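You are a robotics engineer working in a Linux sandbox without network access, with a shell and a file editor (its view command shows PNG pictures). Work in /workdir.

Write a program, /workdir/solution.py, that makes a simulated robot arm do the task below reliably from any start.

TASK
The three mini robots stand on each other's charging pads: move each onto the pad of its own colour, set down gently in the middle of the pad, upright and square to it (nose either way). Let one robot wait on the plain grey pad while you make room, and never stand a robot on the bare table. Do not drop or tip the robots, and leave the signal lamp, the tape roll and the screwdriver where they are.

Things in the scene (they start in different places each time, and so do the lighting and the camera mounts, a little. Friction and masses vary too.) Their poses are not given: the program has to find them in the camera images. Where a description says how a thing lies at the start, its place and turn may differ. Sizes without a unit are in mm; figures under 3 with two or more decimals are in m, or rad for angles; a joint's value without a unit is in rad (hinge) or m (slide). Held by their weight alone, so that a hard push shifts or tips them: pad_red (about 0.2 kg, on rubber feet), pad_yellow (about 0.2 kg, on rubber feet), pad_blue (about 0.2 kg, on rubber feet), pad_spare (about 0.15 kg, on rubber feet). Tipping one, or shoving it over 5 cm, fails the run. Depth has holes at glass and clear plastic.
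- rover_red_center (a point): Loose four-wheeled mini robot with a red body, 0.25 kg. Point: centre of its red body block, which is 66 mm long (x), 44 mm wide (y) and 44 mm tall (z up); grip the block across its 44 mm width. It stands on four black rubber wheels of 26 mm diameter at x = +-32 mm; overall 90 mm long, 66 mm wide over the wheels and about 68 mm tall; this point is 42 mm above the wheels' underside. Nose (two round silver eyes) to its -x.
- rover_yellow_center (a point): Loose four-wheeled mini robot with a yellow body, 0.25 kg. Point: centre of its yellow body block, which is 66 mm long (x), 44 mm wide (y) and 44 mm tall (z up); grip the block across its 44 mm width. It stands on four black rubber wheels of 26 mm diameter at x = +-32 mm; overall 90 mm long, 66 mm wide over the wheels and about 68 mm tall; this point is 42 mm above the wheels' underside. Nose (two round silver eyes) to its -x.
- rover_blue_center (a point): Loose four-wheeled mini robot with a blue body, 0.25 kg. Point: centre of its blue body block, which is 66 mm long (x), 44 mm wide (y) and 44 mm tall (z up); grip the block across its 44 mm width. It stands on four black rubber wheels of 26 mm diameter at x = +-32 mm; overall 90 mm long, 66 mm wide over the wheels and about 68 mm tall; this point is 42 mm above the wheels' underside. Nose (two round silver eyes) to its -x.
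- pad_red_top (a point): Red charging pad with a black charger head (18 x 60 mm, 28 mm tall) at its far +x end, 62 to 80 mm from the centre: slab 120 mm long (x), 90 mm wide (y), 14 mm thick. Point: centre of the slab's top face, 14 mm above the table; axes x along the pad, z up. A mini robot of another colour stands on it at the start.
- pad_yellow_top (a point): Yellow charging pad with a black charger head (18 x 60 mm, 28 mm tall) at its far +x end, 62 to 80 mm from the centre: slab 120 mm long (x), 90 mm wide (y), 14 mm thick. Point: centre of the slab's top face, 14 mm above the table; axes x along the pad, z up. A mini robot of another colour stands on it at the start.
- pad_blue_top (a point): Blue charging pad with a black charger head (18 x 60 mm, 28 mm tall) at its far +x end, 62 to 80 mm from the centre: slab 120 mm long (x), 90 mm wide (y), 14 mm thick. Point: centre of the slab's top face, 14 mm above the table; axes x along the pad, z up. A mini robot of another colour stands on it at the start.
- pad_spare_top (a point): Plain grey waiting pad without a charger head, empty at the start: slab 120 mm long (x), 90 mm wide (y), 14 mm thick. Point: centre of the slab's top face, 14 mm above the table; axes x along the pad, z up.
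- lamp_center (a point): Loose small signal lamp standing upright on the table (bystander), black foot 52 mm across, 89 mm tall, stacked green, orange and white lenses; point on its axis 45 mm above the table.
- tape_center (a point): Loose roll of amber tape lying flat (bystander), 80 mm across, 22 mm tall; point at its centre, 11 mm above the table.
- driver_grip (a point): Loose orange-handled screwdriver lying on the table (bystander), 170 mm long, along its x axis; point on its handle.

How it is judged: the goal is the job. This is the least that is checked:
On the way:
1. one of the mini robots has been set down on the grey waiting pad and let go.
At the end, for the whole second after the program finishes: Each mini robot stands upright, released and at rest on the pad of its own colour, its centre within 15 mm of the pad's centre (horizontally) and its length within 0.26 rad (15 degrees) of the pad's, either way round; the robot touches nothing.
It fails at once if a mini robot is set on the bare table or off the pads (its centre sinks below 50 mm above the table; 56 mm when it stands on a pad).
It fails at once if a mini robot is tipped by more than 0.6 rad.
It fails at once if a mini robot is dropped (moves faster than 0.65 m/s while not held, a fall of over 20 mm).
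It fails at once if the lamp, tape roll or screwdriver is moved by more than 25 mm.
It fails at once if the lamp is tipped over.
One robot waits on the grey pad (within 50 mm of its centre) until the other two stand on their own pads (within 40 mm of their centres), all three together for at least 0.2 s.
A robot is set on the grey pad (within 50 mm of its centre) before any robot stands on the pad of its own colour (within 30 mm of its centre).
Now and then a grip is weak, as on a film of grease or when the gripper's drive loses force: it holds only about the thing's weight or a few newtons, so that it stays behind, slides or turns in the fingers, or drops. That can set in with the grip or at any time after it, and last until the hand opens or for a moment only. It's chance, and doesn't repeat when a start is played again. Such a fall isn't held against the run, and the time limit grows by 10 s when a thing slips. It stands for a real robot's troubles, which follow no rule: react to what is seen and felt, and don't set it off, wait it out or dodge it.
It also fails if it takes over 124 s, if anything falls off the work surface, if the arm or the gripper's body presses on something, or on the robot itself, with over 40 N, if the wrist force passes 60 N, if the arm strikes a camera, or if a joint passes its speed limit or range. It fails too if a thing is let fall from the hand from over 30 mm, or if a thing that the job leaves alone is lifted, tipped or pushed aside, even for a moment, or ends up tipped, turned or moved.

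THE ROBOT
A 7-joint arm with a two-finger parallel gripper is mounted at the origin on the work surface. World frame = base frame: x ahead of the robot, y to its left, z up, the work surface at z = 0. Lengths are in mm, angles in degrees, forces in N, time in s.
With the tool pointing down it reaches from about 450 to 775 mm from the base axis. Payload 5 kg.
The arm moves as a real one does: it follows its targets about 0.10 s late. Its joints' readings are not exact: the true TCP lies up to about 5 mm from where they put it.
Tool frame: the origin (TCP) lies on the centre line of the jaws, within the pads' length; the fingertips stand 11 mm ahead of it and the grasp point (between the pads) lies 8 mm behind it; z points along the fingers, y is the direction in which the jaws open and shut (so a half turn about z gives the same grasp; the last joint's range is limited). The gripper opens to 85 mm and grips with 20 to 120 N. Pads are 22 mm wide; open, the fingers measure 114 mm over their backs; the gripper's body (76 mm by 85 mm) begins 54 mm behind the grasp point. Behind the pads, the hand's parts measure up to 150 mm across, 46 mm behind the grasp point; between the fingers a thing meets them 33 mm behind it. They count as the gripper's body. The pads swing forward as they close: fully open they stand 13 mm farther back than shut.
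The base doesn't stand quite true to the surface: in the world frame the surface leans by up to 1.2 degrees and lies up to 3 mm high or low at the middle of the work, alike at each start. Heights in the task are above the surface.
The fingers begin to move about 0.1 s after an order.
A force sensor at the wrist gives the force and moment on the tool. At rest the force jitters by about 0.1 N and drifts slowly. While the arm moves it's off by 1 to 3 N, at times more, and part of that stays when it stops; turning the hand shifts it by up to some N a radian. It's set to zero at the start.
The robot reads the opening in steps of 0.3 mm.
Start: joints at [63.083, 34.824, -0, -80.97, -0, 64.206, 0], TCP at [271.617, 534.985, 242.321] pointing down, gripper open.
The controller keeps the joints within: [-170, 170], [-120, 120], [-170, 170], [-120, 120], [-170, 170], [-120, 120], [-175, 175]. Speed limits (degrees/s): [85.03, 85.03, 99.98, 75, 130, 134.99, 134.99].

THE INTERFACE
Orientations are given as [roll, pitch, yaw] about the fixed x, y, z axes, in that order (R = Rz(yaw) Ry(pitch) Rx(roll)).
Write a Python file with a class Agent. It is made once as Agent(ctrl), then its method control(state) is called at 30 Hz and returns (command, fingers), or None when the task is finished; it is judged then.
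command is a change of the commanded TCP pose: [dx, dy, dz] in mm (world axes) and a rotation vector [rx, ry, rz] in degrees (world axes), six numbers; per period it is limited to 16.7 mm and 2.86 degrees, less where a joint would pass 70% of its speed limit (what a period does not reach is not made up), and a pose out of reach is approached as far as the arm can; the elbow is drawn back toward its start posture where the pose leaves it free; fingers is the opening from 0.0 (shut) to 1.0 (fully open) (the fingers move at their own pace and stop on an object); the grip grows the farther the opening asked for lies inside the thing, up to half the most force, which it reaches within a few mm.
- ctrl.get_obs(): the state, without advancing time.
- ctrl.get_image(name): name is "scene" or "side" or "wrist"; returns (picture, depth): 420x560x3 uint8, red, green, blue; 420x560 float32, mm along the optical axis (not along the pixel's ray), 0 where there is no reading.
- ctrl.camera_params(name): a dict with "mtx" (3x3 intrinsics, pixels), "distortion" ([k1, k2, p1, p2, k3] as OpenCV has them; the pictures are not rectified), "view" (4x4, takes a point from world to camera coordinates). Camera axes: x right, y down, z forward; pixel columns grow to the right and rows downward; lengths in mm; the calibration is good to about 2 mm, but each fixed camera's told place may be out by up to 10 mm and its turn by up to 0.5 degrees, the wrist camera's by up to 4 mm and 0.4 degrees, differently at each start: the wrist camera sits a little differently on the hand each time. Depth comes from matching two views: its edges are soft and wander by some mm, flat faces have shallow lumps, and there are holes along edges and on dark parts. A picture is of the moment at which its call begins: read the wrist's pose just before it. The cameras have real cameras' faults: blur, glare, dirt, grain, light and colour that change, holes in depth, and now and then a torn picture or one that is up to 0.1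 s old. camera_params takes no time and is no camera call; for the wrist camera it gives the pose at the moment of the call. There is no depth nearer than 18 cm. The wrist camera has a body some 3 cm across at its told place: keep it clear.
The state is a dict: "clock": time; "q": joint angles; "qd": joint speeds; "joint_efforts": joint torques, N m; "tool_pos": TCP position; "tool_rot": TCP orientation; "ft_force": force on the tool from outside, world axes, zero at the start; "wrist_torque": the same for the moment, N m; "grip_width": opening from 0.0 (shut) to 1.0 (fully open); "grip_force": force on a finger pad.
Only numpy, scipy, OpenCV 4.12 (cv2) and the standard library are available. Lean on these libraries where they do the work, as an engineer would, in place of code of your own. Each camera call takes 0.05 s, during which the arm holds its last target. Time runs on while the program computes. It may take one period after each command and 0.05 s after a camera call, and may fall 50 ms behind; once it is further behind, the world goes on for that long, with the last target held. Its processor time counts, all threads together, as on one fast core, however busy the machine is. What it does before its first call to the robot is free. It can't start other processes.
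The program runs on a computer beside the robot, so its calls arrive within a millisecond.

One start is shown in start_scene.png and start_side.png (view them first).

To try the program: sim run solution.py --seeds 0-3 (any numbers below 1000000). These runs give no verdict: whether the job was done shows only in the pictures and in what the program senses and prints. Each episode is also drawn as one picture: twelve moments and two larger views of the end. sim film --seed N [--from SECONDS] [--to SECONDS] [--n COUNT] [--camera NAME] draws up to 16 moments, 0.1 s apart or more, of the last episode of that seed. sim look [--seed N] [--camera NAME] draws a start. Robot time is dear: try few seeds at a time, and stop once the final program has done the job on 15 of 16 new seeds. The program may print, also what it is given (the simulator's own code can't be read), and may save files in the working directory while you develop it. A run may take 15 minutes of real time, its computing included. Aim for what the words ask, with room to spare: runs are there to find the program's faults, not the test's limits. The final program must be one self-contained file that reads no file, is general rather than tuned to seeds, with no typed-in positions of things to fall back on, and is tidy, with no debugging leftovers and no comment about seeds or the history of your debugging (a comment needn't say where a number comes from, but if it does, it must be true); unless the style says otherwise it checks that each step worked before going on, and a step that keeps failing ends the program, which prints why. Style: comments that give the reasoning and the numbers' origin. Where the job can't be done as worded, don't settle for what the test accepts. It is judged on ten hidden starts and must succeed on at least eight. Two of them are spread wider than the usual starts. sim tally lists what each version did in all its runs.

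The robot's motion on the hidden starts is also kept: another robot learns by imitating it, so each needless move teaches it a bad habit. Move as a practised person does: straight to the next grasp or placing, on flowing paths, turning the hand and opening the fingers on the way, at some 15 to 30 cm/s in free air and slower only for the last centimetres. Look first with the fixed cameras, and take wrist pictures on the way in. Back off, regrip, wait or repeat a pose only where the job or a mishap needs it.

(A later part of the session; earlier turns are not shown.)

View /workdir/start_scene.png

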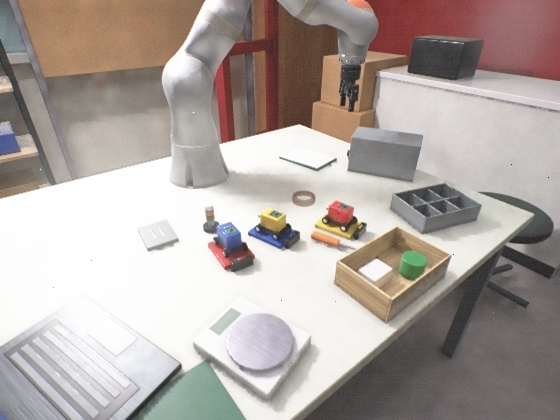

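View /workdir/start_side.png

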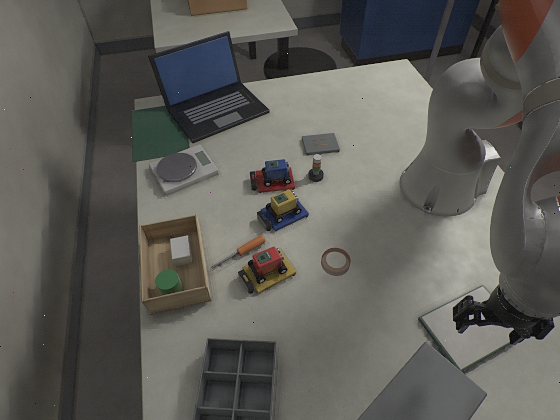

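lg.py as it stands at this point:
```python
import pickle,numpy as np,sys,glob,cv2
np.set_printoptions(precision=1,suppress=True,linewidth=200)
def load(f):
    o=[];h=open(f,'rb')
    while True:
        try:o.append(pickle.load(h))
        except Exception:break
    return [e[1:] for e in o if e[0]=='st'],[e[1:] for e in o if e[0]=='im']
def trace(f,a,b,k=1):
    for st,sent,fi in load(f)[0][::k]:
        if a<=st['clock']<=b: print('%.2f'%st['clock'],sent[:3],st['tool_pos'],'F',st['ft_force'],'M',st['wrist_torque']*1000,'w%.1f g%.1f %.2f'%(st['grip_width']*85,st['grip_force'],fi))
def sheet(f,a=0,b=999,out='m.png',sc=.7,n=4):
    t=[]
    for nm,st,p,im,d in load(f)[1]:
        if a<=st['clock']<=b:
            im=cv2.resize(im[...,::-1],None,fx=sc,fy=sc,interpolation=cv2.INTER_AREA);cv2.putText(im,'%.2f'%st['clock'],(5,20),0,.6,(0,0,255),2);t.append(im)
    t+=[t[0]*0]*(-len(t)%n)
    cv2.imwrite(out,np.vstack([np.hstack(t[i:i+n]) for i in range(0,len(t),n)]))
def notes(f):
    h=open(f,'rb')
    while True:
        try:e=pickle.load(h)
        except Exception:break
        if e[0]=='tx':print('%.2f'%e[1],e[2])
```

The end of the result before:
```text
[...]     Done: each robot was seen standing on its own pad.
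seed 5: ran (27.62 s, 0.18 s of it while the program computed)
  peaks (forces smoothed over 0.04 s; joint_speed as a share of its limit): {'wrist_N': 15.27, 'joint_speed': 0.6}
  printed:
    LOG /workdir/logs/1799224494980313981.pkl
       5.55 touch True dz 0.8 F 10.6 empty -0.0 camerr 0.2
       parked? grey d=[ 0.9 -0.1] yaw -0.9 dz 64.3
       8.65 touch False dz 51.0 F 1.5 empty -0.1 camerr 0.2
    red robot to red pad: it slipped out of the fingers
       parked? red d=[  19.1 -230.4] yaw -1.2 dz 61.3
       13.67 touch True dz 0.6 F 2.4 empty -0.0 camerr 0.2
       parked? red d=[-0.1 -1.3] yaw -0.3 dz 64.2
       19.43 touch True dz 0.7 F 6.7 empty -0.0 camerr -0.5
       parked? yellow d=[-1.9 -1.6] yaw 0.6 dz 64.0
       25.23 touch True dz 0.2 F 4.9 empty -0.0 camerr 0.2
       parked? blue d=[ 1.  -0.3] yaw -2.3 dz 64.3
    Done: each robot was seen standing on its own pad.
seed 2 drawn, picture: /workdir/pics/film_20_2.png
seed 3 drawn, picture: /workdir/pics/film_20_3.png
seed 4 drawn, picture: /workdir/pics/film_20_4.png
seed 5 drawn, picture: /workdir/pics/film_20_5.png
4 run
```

```bash
cd /workdir; python3 -c "
from lg import *
for f,a,b,o in [('logs/1799224494946269170.pkl',9.2,13,'a'),('logs/1799224494883082506.pkl',8,14,'b'),('logs/1799224494980313981.pkl',7.6,11.5,'c')]:
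    print(f);sheet(f,a,b,o+'.png',.6,5)
    if o!='b':trace(f,a,a+1.5)
    else: notes(f);trace(f,8.3,13,3)
cv2.imwrite('m.png',np.vstack([cv2.imread(o+'.png') for o in 'abc']))
" | cut -c1-170
```

View /workdir/m.png

```text
logs/1799224494946269170.pkl
9.20 [ 511.8 -200.9   66.4] [ 511.9 -200.9   88.9] F [ 0.6 -1.6 -0.2] M [-31.4  15.5 -10.6] w66.1 g0.0 66.00
9.23 [ 511.8 -200.9   61.9] [ 511.9 -200.9   82.4] F [ 0.6 -1.3 -0.9] M [-39.5  18.2  -8.1] w66.1 g0.0 66.00
9.27 [ 511.8 -200.9   58.2] [ 511.8 -200.9   76.3] F [ 0.1 -1.3 -1. ] M [-24.7  13.1  -6.2] w66.1 g0.0 66.00
9.30 [ 511.8 -200.9   55.4] [ 511.8 -200.9   70.8] F [ 0.3 -2.1 -0.5] M [-22.3  22.4 -13.3] w66.1 g0.0 66.00
9.33 [ 511.8 -200.9   53.4] [ 511.7 -200.9   65.8] F [ 0.1 -2.3 -1.2] M [-36.6  17.2 -10.5] w66.1 g0.0 66.00
9.37 [ 511.8 -200.9   52.2] [ 511.7 -200.9   61.6] F [ 0.  -1.4 -1.4] M [-35.5   7.8 -12.2] w66.1 g0.0 66.00
9.40 [ 511.8 -200.9   51.6] [ 511.7 -200.8   58.2] F [ 0.2 -1.7 -1.1] M [-38.9   7.5 -21.7] w66.1 g0.0 30.00
9.43 [ 511.8 -200.9   51.4] [ 511.7 -200.8   55.7] F [-0.  -1.6 -1.3] M [-37.7  26.4 -17.8] w66.1 g0.0 30.00
9.47 [ 511.8 -200.9   51.3] [ 511.7 -200.8   53.8] F [ 0.4 -1.8 -1. ] M [-34.6  17.5 -15.8] w66.1 g0.0 30.00
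9.50 [ 511.8 -200.9   51.3] [ 511.6 -200.8   52.6] F [ 0.6 -2.  -0.6] M [-26.6  12.2  -6.3] w66.1 g0.0 30.00
9.53 [ 511.8 -200.9   51.3] [ 511.7 -200.8   51.9] F [ 0.3 -1.6 -0.5] M [-24.4  13.9 -20.6] w62.6 g0.0 30.00
9.57 [ 511.8 -200.9   51.3] [ 511.7 -200.8   51.6] F [ 0.5 -1.8 -0.1] M [-21.1  13.   -9. ] w57.7 g0.0 30.00
9.60 [ 511.8 -200.9   51.3] [ 511.7 -200.9   51.4] F [ 0.3 -1.7 -0.1] M [-26.   12.1  -6.8] w52.9 g0.0 30.00
9.63 [ 511.8 -200.9   51.3] [ 511.8 -200.9   51.4] F [ 0.4 -1.6 -0.1] M [-34.3  22.4  -9.1] w48.0 g0.0 30.00
9.67 [ 511.8 -200.9   51.4] [ 511.8 -200.8   51.4] F [-2.5 -8.  20.2] M [-1123.8   438.7  -102.2] w43.2 g39.3 30.00
9.75 [ 511.8 -200.9   51.9] [ 511.9 -201.    51.5] F [-0.9 -1.7  8. ] M [-10.7 331.8  -6.2] w43.2 g59.6 30.00
9.78 [ 511.8 -200.9   53.1] [ 511.9 -201.    51.6] F [-0.9 -1.8  6.9] M [-27.8 299.   -6.9] w43.2 g59.7 30.00
9.82 [ 511.8 -200.9   55.3] [ 511.8 -200.9   51.6] F [ 0.2 -2.   1.5] M [-100.7  127.8   -2. ] w43.2 g60.5 30.00
9.85 [ 511.8 -200.9   58.6] [ 511.8 -200.9   51.9] F [ 0.6 -1.6 -3.6] M [-18.5  22.  -14.9] w42.9 g61.1 30.00
9.88 [ 511.8 -200.9   63.1] [ 511.7 -200.8   52.7] F [ 0.7 -1.7 -3.9] M [-22.6  -3.8 -17.6] w42.9 g61.5 30.00
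9.92 [ 511.8 -200.9   68.5] [ 511.6 -200.8   54.4] F [ 0.6 -1.5 -4.4] M [-34.2  13.3 -13. ] w42.9 g61.5 30.00
9.95 [ 511.8 -200.9   74.7] [ 511.5 -200.8   57. ] F [ 0.5 -1.8 -4.3] M [-31.3  29.2 -14.1] w43.5 g25.7 30.00
9.98 [ 511.8 -200.9   81.3] [ 511.5 -200.8   60.7] F [ 0.4 -2.1 -4.8] M [-40.4  21.4 -21.5] w43.5 g20.1 30.00
10.02 [ 511.8 -200.8   88. ] [ 511.5 -200.8   65.3] F [ 0.2 -1.1 -4.1] M [-38.4  12.   -4.6] w43.5 g16.8 30.00
10.05 [ 511.8 -200.5   94.7] [ 511.6 -200.8   70.8] F [ 0.6 -0.9 -3. ] M [-25.2  17.3 -15.7] w43.5 g11.8 30.00
10.08 [ 511.8 -199.5  101.3] [ 511.7 -200.8   76.8] F [ 0.9 -1.2 -2.3] M [-42.2   7.3 -18.3] w43.5 g8.4 30.00
10.12 [ 511.8 -197.8  108. ] [ 511.8 -200.8   83.2] F [ 0.1 -1.8 -1.3] M [-122.7   15.1  -17. ] w43.2 g6.1 30.00
10.15 [ 511.8 -195.   114.7] [ 511.8 -200.5   89.8] F [ 0.3 -2.2 -0.7] M [-66.3  17.3 -14. ] w38.1 g0.0 30.00
10.18 [ 511.8 -191.9  121.2] [ 511.8 -199.8   96.4] F [ 0.3 -2.6 -0.8] M [-92.9   9.9 -19.5] w32.9 g0.0 30.00
10.22 [ 511.7 -189.2  126.9] [ 511.9 -198.5  103.1] F [ 0.4 -3.1 -0.3] M [-106.7   15.   -20.3] w30.3 g0.0 30.00
10.25 [ 511.7 -187.2  131. ] [ 511.9 -196.4  109.7] F [ 0.7 -3.  -0.1] M [-89.7  23.1  -9.6] w30.0 g0.0 30.00
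10.28 [ 511.7 -186.   133.5] [ 511.9 -193.9  116.2] F [ 0.4 -2.8  1.1] M [-42.4  19.1 -16.3] w30.0 g0.0 30.00
10.32 [ 511.7 -185.6  134.5] [ 511.9 -191.4  122. ] F [-0.  -2.1  1.7] M [  8.7  22.7 -13.7] w30.0 g0.0 30.00
10.35 [ 511.7 -185.5  134.7] [ 512.  -189.2  126.9] F [-0.  -0.6  2. ] M [29.9 21.9 -5.8] w30.0 g0.0 30.00
10.38 [ 511.7 -185.5  134.7] [ 512.1 -187.5  130.4] F [0.3 0.1 2.2] M [ 32.7  12.1 -16. ] w30.0 g0.0 30.00
10.42 [ 511.7 -185.5  134.7] [ 512.1 -186.5  132.6] F [ 0.  -1.1  1.3] M [ 18.1  19.3 -24.6] w30.0 g0.0 30.00
10.45 [ 511.7 -185.5  134.7] [ 512.  -186.   133.8] F [ 0.1 -1.2  0.8] M [ 3.1 18.5 -8.8] w30.0 g0.0 30.00
10.48 [ 511.7 -185.5  134.7] [ 512.  -185.8  134.3] F [ 0.  -1.4  0.3] M [ -8.9  16.7 -13.2] w30.0 g0.0 30.00
10.52 [ 511.7 -185.5  134.7] [ 511.9 -185.7  134.6] F [ 0.2 -1.7  0.1] M [-35.8  23.1  -8.9] w30.0 g0.0 30.00
10.55 [ 511.7 -185.5  134.7] [ 511.8 -185.6  134.6] F [ 0.3 -1.5 -0.1] M [-27.4  27.8 -16.3] w30.0 g0.0 30.00
10.58 [ 511.7 -185.5  134.7] [ 511.8 -185.6  134.7] F [ 0.6 -1.6 -0.2] M [-32.5  13.1  -8.3] w30.0 g0.0 30.00
10.62 [ 511.7 -185.5  134.7] [ 511.8 -185.5  134.7] F [ 0.1 -1.8 -0.3] M [-34.2  16.7 -12.8] w30.0 g0.0 30.00
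10.65 [ 511.7 -185.5  134.7] [ 511.7 -185.5  134.7] F [ 0.2 -1.5 -0.4] M [-29.6  23.8 -18.7] w30.0 g0.0 30.00
10.68 [ 511.7 -185.5  134.7] [ 511.8 -185.5  134.7] F [ 0.4 -1.6 -0.3] M [-31.5  14.8 -13.7] w30.0 g0.0 30.00
logs/1799224494883082506.pkl
1.77 rover=[528.3 237.8 y-0.4 z77.0 q0.71] pad=[529.4 242.0 y-0.4 z13.1 q0.34]
2.02 rover=[529.9 236.1 y-1.0 z76.8 q0.74] pad=[528.2 240.8 y-0.4 z13.0 q0.31]
4.92 pad=[562.4 -53.3 y-4.1 z10.4 q0.80] hold [ 0.   0.5 -0. ] 0.81
5.17 pad=[560.0 -53.1 y-4.1 z10.2 q0.41] hold [ 0.   0.5 -0. ] 0.89
7.02 rover=[560.9 -54.1 y-3.8 z74.1 q0.74] pad=[559.9 -54.3 y-4.1 z10.1 q0.29]
7.37 rover=None pad=[436.0 -192.0 y-13.7 z7.2 q0.26]
7.62 rover=[435.5 -188.4 y-17.4 z71.3 q0.73] pad=[434.6 -192.9 y-13.4 z7.1 q0.31]
7.77 rover=[435.3 -187.9 y-17.4 z71.1 q0.72] pad=[434.6 -192.9 y-13.4 z7.0 q0.31]
10.63 pad=[527.6 240.2 y-0.1 z12.6 q0.62] hold [ 2.   0.5 -0. ] 0.55
11.05 pad=[528.8 241.4 y-1.2 z12.5 q0.33]
11.13 pad=[528.8 241.4 y-1.0 z12.5 q0.33]
13.52 rover=[533.3 241.1 y-0.5 z76.7 q0.74] pad=[528.8 240.2 y-0.5 z12.6 q0.26]
13.77 rover=None pad=[452.3 117.2 y-10.3 z10.4 q0.31]
13.98 rover=[446.4 118.9 y-4.2 z74.4 q0.75] pad=[451.2 117.5 y-10.8 z10.4 q0.33]
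14.17 rover=[447.3 119.0 y-5.1 z74.2 q0.74] pad=[451.2 117.5 y-10.5 z10.2 q0.34]
16.43 pad=[436.3 -190.8 y-14.3 z7.3 q0.77] hold [ 0.  0. -0.] 0.91
16.68 pad=[434.6 -192.9 y-14.3 z7.1 q0.40] hold [ 0.5  0.  -0. ] 0.90
18.60 rover=[436.0 -192.4 y-13.7 z71.1 q0.76] pad=[435.1 -193.0 y-13.7 z7.1 q0.29]
18.98 rover=[559.0 -54.8 y-3.8 z74.1 q0.74] pad=[558.7 -54.2 y-3.5 z10.2 q0.29]
19.23 rover=[561.4 -53.8 y-4.6 z74.0 q0.74] pad=[559.9 -54.3 y-4.1 z10.1 q0.28]
21.23 pad=[449.5 115.3 y-10.7 z10.4 q0.17] hold [ 0.  0. -0.] 0.93
21.48 pad=[451.2 117.5 y-11.3 z10.4 q0.26] hold [ 0.  0. -0.] 0.95
23.50 rover=[451.6 116.4 y-11.3 z74.1 q0.73] pad=[451.7 117.3 y-10.4 z10.3 q0.30]
8.32 [ 435.5 -188.5   45.3] [ 435.4 -188.5   48.4] F [ 0.9  5.7 -1.3] M [127.    4.7 -55.9] w66.1 g0.0 30.00
8.42 [ 435.5 -188.5   45.3] [ 435.4 -188.5   45.6] F [ 0.3  5.3 -0.6] M [142.   -3.2 -62. ] w62.6 g0.0 30.00
8.52 [ 435.5 -188.5   45.3] [ 435.4 -188.5   45.3] F [0.3 5.5 0. ] M [141.8  -3.6 -58.4] w48.0 g0.0 30.00
8.67 [ 435.5 -188.5   47. ] [ 435.5 -188.6   45.4] F [-0.7  6.4  7.4] M [262.8 305.6 -89.3] w43.2 g59.7 30.00
8.77 [ 435.5 -188.5   57. ] [ 435.4 -188.5   46.7] F [ 0.7  5.5 -4.1] M [130.9 -14.  -55.8] w43.2 g61.1 30.00
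8.87 [ 435.5 -188.5   75.3] [ 435.3 -188.4   54.7] F [ 0.6  5.5 -4.6] M [140.8  -9.9 -62.1] w43.2 g61.1 30.00
8.97 [ 435.5 -188.4   95.3] [ 435.3 -188.5   70.8] F [ 2.   5.7 -3.4] M [122.4 -11.9 -55.1] w43.2 g61.1 30.00
9.07 [ 436.2 -185.   115.3] [ 435.5 -188.4   90.3] F [ 0.5  5.2 -2.1] M [103.6  -4.5 -67.6] w43.2 g61.1 30.00
9.17 [ 438.9 -172.8  135.3] [ 436.1 -185.8  110.3] F [-0.2  3.3 -1.3] M [ 12.7  18.5 -47.2] w43.2 g61.1 30.00
9.27 [ 443.6 -151.3  152.9] [ 438.3 -175.8  130.3] F [ 1.1  2.5 -2.3] M [-26.2  19.5 -53.2] w43.2 g61.1 30.00
9.37 [ 449.3 -125.2  161.7] [ 442.7 -156.6  148.4] F [ 0.7  3.9 -0.3] M [ 36.8  25.9 -56.3] w43.2 g61.1 30.00
9.47 [455.  -98.8 162.9] [ 448.3 -131.7  159.3] F [ 1.   5.3 -0.3] M [119.5 -15.6 -47.5] w43.2 g61.1 30.00
9.57 [460.8 -72.4 162.9] [ 453.9 -105.4  162.5] F [ 0.   4.7 -1. ] M [124.6  -5.5 -53.3] w43.2 g61.1 30.00
9.67 [466.5 -46.1 162.9] [459.5 -79.  162.8] F [ 0.6  4.9 -1.5] M [128.1  -0.4 -48.5] w43.2 g61.1 30.00
9.77 [472.3 -19.7 162.9] [465.3 -52.6 162.8] F [-0.1  4.9 -1.5] M [129.2  22.4 -38.6] w43.2 g61.6 30.00
9.87 [478.    6.7 162.9] [471.  -26.3 162.8] F [-0.5  4.1 -1. ] M [115.8  17.2 -48.7] w43.5 g19.4 30.00
9.97 [483.8  33.1 162.9] [476.7   0.1 162.8] F [-0.5  3.5 -2.1] M [118.6   1.3 -48.2] w42.9 g67.1 30.00
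10.07 [489.5  59.5 162.9] [482.5  26.4 162.8] F [-0.4  4.1 -2.9] M [122.3   5.3 -46.9] w42.9 g67.1 30.00
10.17 [495.3  85.8 162.9] [488.2  52.8 162.8] F [ 0.2  4.4 -2.1] M [119.8   1.9 -43.1] w42.9 g67.1 30.00
10.27 [501.  112.2 162.9] [494.   79.2 162.8] F [ 0.2  5.1 -3. ] M [118.9   0.6 -41.2] w42.9 g67.1 30.00
10.37 [506.8 138.6 162.9] [499.8 105.6 162.8] F [-0.1  4.7 -3.5] M [114.4   4.6 -43.8] w42.9 g67.1 30.00
10.47 [512.5 165.  162.9] [505.5 132.  162.8] F [-0.1  3.9 -2.9] M [113.2   8.7 -39.8] w42.9 g67.1 30.00
10.57 [518.2 191.4 162.9] [511.2 158.3 162.8] F [ 0.2  4.  -2.7] M [122.3  -1.4 -40.5] w42.9 g67.1 30.00
10.72 [525.8 226.2 159.4] [519.5 197.  162.6] F [-0.4  8.1 -2.3] M [451.9  38.3 -30.9] w42.9 g67.1 30.00
10.82 [528.6 239.  156.8] [524.4 218.5 160.4] F [ 0.6  6.2 -3. ] M [261.5 -54.9 -44.9] w42.9 g67.1 30.00
10.92 [528.9 240.2 156.5] [527.7 235.6 157.4] F [ 0.5  7.8 -3.1] M [342.  -43.4 -38.2] w42.9 g67.1 30.00
11.02 [528.9 240.2 156.5] [528.6 239.8 156.5] F [ 0.1  5.1 -2.4] M [155.    0.4 -38.9] w42.9 g67.1 30.00
11.32 [528.9 240.2 156.2] [528.8 240.1 156.5] F [-0.2  4.2 -2.5] M [111.8  11.1 -30.9] w42.9 g67.1 30.00
11.42 [529.  240.2 152.2] [528.9 240.1 156.1] F [-0.4  4.3 -1.8] M [106.8  13.8 -39.7] w42.9 g67.1 30.00
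11.52 [529.4 240.3 142.5] [529.1 240.2 153. ] F [ 0.   4.5 -1.6] M [112.4  24.1 -33.7] w42.9 g67.1 30.00
11.62 [529.8 240.4 130.5] [529.4 240.3 144.7] F [-0.7  4.5 -1.8] M [115.4  23.1 -40. ] w42.9 g67.2 30.00
11.72 [530.2 240.5 118.6] [529.7 240.4 133.4] F [-0.   5.  -2.6] M [126.   41.4 -38. ] w42.9 g67.2 30.00
11.82 [530.6 240.6 106.6] [530.1 240.5 121.4] F [-0.1  4.1 -2.5] M [121.6  77.7 -43. ] w42.9 g67.3 30.00
11.92 [531.  240.8  94.6] [530.5 240.6 109.4] F [-0.8  4.2 -1.9] M [119.2  90.9 -30. ] w42.9 g67.3 30.00
12.02 [531.5 240.9  82.6] [530.9 240.7  97.4] F [-0.4  3.9 -2. ] M [109.9 106.4 -31.1] w42.9 g67.3 30.00
12.12 [531.9 241.   70.9] [531.3 240.8  85.4] F [-0.2  4.2 -2.7] M [120.8 121.4 -30.4] w42.9 g67.3 30.00
12.22 [532.2 241.1  62.8] [531.7 240.9  73.7] F [-0.6  4.4 -3.4] M [118.9 151.1 -24.4] w42.9 g67.3 30.00
12.32 [532.2 241.1  60.1] [531.9 241.   64.7] F [-0.9  4.7 -3.6] M [130.9 175.  -27.3] w42.9 g67.3 30.00
12.42 [532.2 241.1  59.5] [532.  241.   60.7] F [-0.7  4.3 -3.4] M [121.  187.  -24.8] w42.9 g67.3 30.00
12.52 [532.2 241.1  58.9] [532.1 241.   59.5] F [-0.4  4.3 -2.8] M [121.6 180.2 -24.5] w42.9 g67.3 30.00
12.62 [532.2 241.1  58.3] [532.1 241.1  58.9] F [-0.3  4.5 -2.5] M [124.1 174.2 -29.2] w42.9 g67.3 30.00
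12.72 [532.2 241.   58.6] [532.2 241.   58.4] F [-0.6  4.2  4.1] M [-135.4  250.4  -28.1] w42.9 g68.1 66.00
12.82 [532.2 241.   58.6] [532.3 241.   58.4] F [-1.2  4.4  2.3] M [-32.3 463.9 -50.9] w42.9 g68.1 66.00
12.92 [532.2 241.   59.1] [532.2 241.   58.6] F [-0.6  4.3 -0.1] M [123.  137.4 -43.1] w56.1 g0.0 66.00
logs/1799224494980313981.pkl
7.60 [555.8 -25.1  60.5] [555.9 -25.1  81.4] F [ 4.  -2.  -0.7] M [-115.4 -219.4 -140.2] w66.1 g0.0 66.00
7.63 [555.8 -25.1  56.7] [555.8 -25.1  75.2] F [ 3.8 -2.1 -0.8] M [-111.  -227.5 -136.2] w66.1 g0.0 66.00
7.67 [555.8 -25.1  53.8] [555.8 -25.1  69.6] F [ 3.3 -1.7 -1.2] M [-125.6 -224.  -134.8] w66.1 g0.0 66.00
7.70 [555.8 -25.1  51.8] [555.7 -25.1  64.5] F [ 4.1 -2.3 -1.3] M [-124.8 -217.6 -133.7] w66.1 g0.0 66.00
7.73 [555.8 -25.1  50.5] [555.7 -25.1  60.2] F [ 4.3 -1.5 -1.6] M [-119.4 -211.7 -137. ] w66.1 g0.0 66.00
7.77 [555.8 -25.1  49.8] [555.6 -25.1  56.7] F [ 4.3 -1.5 -1.3] M [-109.5 -219.5 -138.7] w66.1 g0.0 30.00
7.80 [555.8 -25.1  49.5] [555.6 -25.1  54.1] F [ 4.  -1.6 -1. ] M [-114.7 -220.9 -136.2] w66.1 g0.0 30.00
7.83 [555.8 -25.1  49.5] [555.6 -25.1  52.1] F [ 3.7 -1.8 -1.4] M [-115.3 -221.9 -133.3] w66.1 g0.0 30.00
7.87 [555.8 -25.1  49.5] [555.6 -25.1  50.9] F [ 4.  -1.9 -1. ] M [-128.2 -220.7 -139.9] w66.1 g0.0 30.00
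7.90 [555.8 -25.1  49.5] [555.6 -25.1  50.1] F [ 4.2 -1.5 -0.7] M [-121.8 -209.8 -126.6] w62.6 g0.0 30.00
7.93 [555.8 -25.1  49.5] [555.7 -25.1  49.8] F [ 4.1 -1.8 -0.5] M [-120.4 -213.  -133.8] w57.7 g0.0 30.00
7.97 [555.8 -25.1  49.5] [555.7 -25.1  49.6] F [ 4.2 -1.6 -0.1] M [-114.3 -217.2 -130.1] w52.9 g0.0 30.00
8.00 [555.8 -25.1  49.5] [555.8 -25.1  49.5] F [ 4.  -1.7  0. ] M [-118.2 -222.3 -137.7] w48.0 g0.0 30.00
8.03 [555.8 -25.1  49.6] [555.8 -25.1  49.5] F [ 2.8  4.1 17. ] M [1193.3 -248.6 -121.1] w43.2 g44.3 30.00
8.12 [555.8 -25.1  50. ] [555.8 -25.   49.6] F [ 2.5 -1.3  6.4] M [  -0.9   91.7 -123.6] w43.2 g59.9 30.00
8.15 [555.8 -25.1  51.3] [555.8 -25.   49.6] F [ 2.8 -1.3  5.6] M [ -22.    54.  -119.6] w43.2 g60.0 30.00
8.18 [555.8 -25.1  53.5] [555.8 -25.   49.7] F [ 3.7 -1.4  0.2] M [ -32.9 -140.8 -127.6] w43.2 g60.7 30.00
8.22 [555.8 -25.1  56.9] [555.7 -25.   50. ] F [ 3.9 -1.9 -3.6] M [-117.  -237.2 -144. ] w43.2 g61.1 30.00
8.25 [555.8 -25.1  61.4] [555.7 -25.   50.9] F [ 4.1 -1.3 -3.9] M [-124.3 -240.7 -136.9] w43.2 g61.1 30.00
8.28 [555.8 -25.1  66.9] [555.6 -25.   52.6] F [ 4.  -1.7 -4.4] M [-131.9 -234.6 -145.8] w43.2 g61.1 30.00
8.32 [555.8 -25.1  73. ] [555.5 -25.   55.3] F [ 4.2 -1.7 -4.4] M [-125.7 -230.1 -148.5] w43.5 g38.8 30.00
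8.35 [555.8 -25.1  79.5] [555.5 -25.   58.9] F [ 4.3 -1.5 -4.3] M [-127.3 -247.  -148.2] w43.5 g29.2 30.00
8.38 [555.8 -24.9  85.8] [555.5 -25.1  63.6] F [ 3.9 -1.8 -4.8] M [-138.8 -226.4 -138.6] w43.5 g26.8 30.00
8.42 [555.9 -24.2  91.7] [555.5 -25.1  69. ] F [ 4.  -1.5 -4.2] M [-120.5 -222.4 -148.2] w43.5 g25.9 30.00
8.45 [556.  -22.8  96.7] [555.6 -25.   75. ] F [ 4.3 -1.5 -2.9] M [-127.9 -222.4 -138.4] w43.5 g24.6 30.00
8.48 [556.2 -20.4 100.7] [555.7 -24.8  81.1] F [ 3.8 -2.3 -1.4] M [-176.  -219.3 -133.8] w43.5 g22.5 30.00
8.52 [556.5 -17.  103.5] [555.9 -24.3  87. ] F [ 3.2 -2.5 -1.4] M [-205.1 -213.7 -148.1] w43.5 g19.6 30.00
8.55 [557.  -12.4 105.3] [556.1 -23.3  92.3] F [ 4.2 -2.3 -0.1] M [-222.6 -203.2 -146.9] w43.5 g16.0 30.00
8.58 [557.5  -6.6 106.1] [556.3 -21.4  96.9] F [ 4.4 -2.9  0.9] M [-267.4 -200.4 -142.6] w43.5 g11.6 30.00
8.62 [558.1   0.2 106.3] [556.6 -18.7 100.5] F [ 3.7 -2.6  1.7] M [-233.  -212.8 -134.4] w41.9 g0.0 30.00
8.65 [558.8   7.9 106.4] [557.  -14.9 103.1] F [ 4.3 -3.4  1.5] M [-229.  -216.7 -145.8] w36.8 g0.0 30.00
8.68 [559.6  15.7 106.4] [557.5 -10.  104.7] F [ 4.4 -4.1  0.5] M [-244.6 -219.9 -132.2] w31.6 g0.0 30.00
8.72 [560.2  22.5 106.4] [558.   -4.1 105.6] F [ 5.1 -3.9  1. ] M [-215.6 -201.8 -133.6] w30.3 g0.0 30.00
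8.75 [560.7  27.5 106.4] [558.7   2.8 106. ] F [ 5.1 -2.9  0.7] M [-168.4 -209.6 -132.7] w30.0 g0.0 30.00
8.78 [561.   30.5 106.4] [559.3  10.  106.3] F [ 5.3 -1.2  0.6] M [ -97.3 -225.1 -122.2] w30.0 g0.0 30.00
8.82 [561.1  31.7 106.4] [559.9  16.9 106.3] F [4.3 0.3 0.4] M [ -16.1 -231.2 -123.7] w30.0 g0.0 30.00
8.85 [561.1  31.9 106.4] [560.3  22.6 106.3] F [4.3 1.  0.3] M [  33.5 -239.6 -129.6] w30.0 g0.0 30.00
8.88 [561.1  31.9 106.4] [560.7  26.9 106.4] F [4.1 1.6 0.6] M [  46.7 -241.3 -127.1] w30.0 g0.0 30.00
8.92 [561.1  31.9 106.4] [560.9  29.5 106.4] F [4.2 0.8 0.1] M [   3.1 -227.8 -126.6] w30.0 g0.0 30.00
8.95 [561.1  31.9 106.4] [561.   30.9 106.4] F [3.9 0.  0.3] M [ -49.3 -232.3 -131.9] w30.0 g0.0 30.00
8.98 [561.1  31.9 106.4] [561.   31.5 106.4] F [ 3.8 -1.1  0.2] M [ -96.9 -215.3 -133.7] w30.0 g0.0 30.00
9.02 [561.1  31.9 106.4] [561.1  31.8 106.4] F [ 3.8 -1.4  0. ] M [-114.8 -218.1 -138.2] w30.0 g0.0 30.00
9.05 [561.1  31.9 106.4] [561.1  31.8 106.3] F [ 3.9 -1.7  0. ] M [-118.5 -211.6 -135.9] w30.0 g0.0 30.00
9.08 [561.1  31.9 106.4] [561.1  31.8 106.3] F [ 3.7 -1.6  0.1] M [-122.2 -218.5 -135. ] w30.0 g0.0 30.00
```

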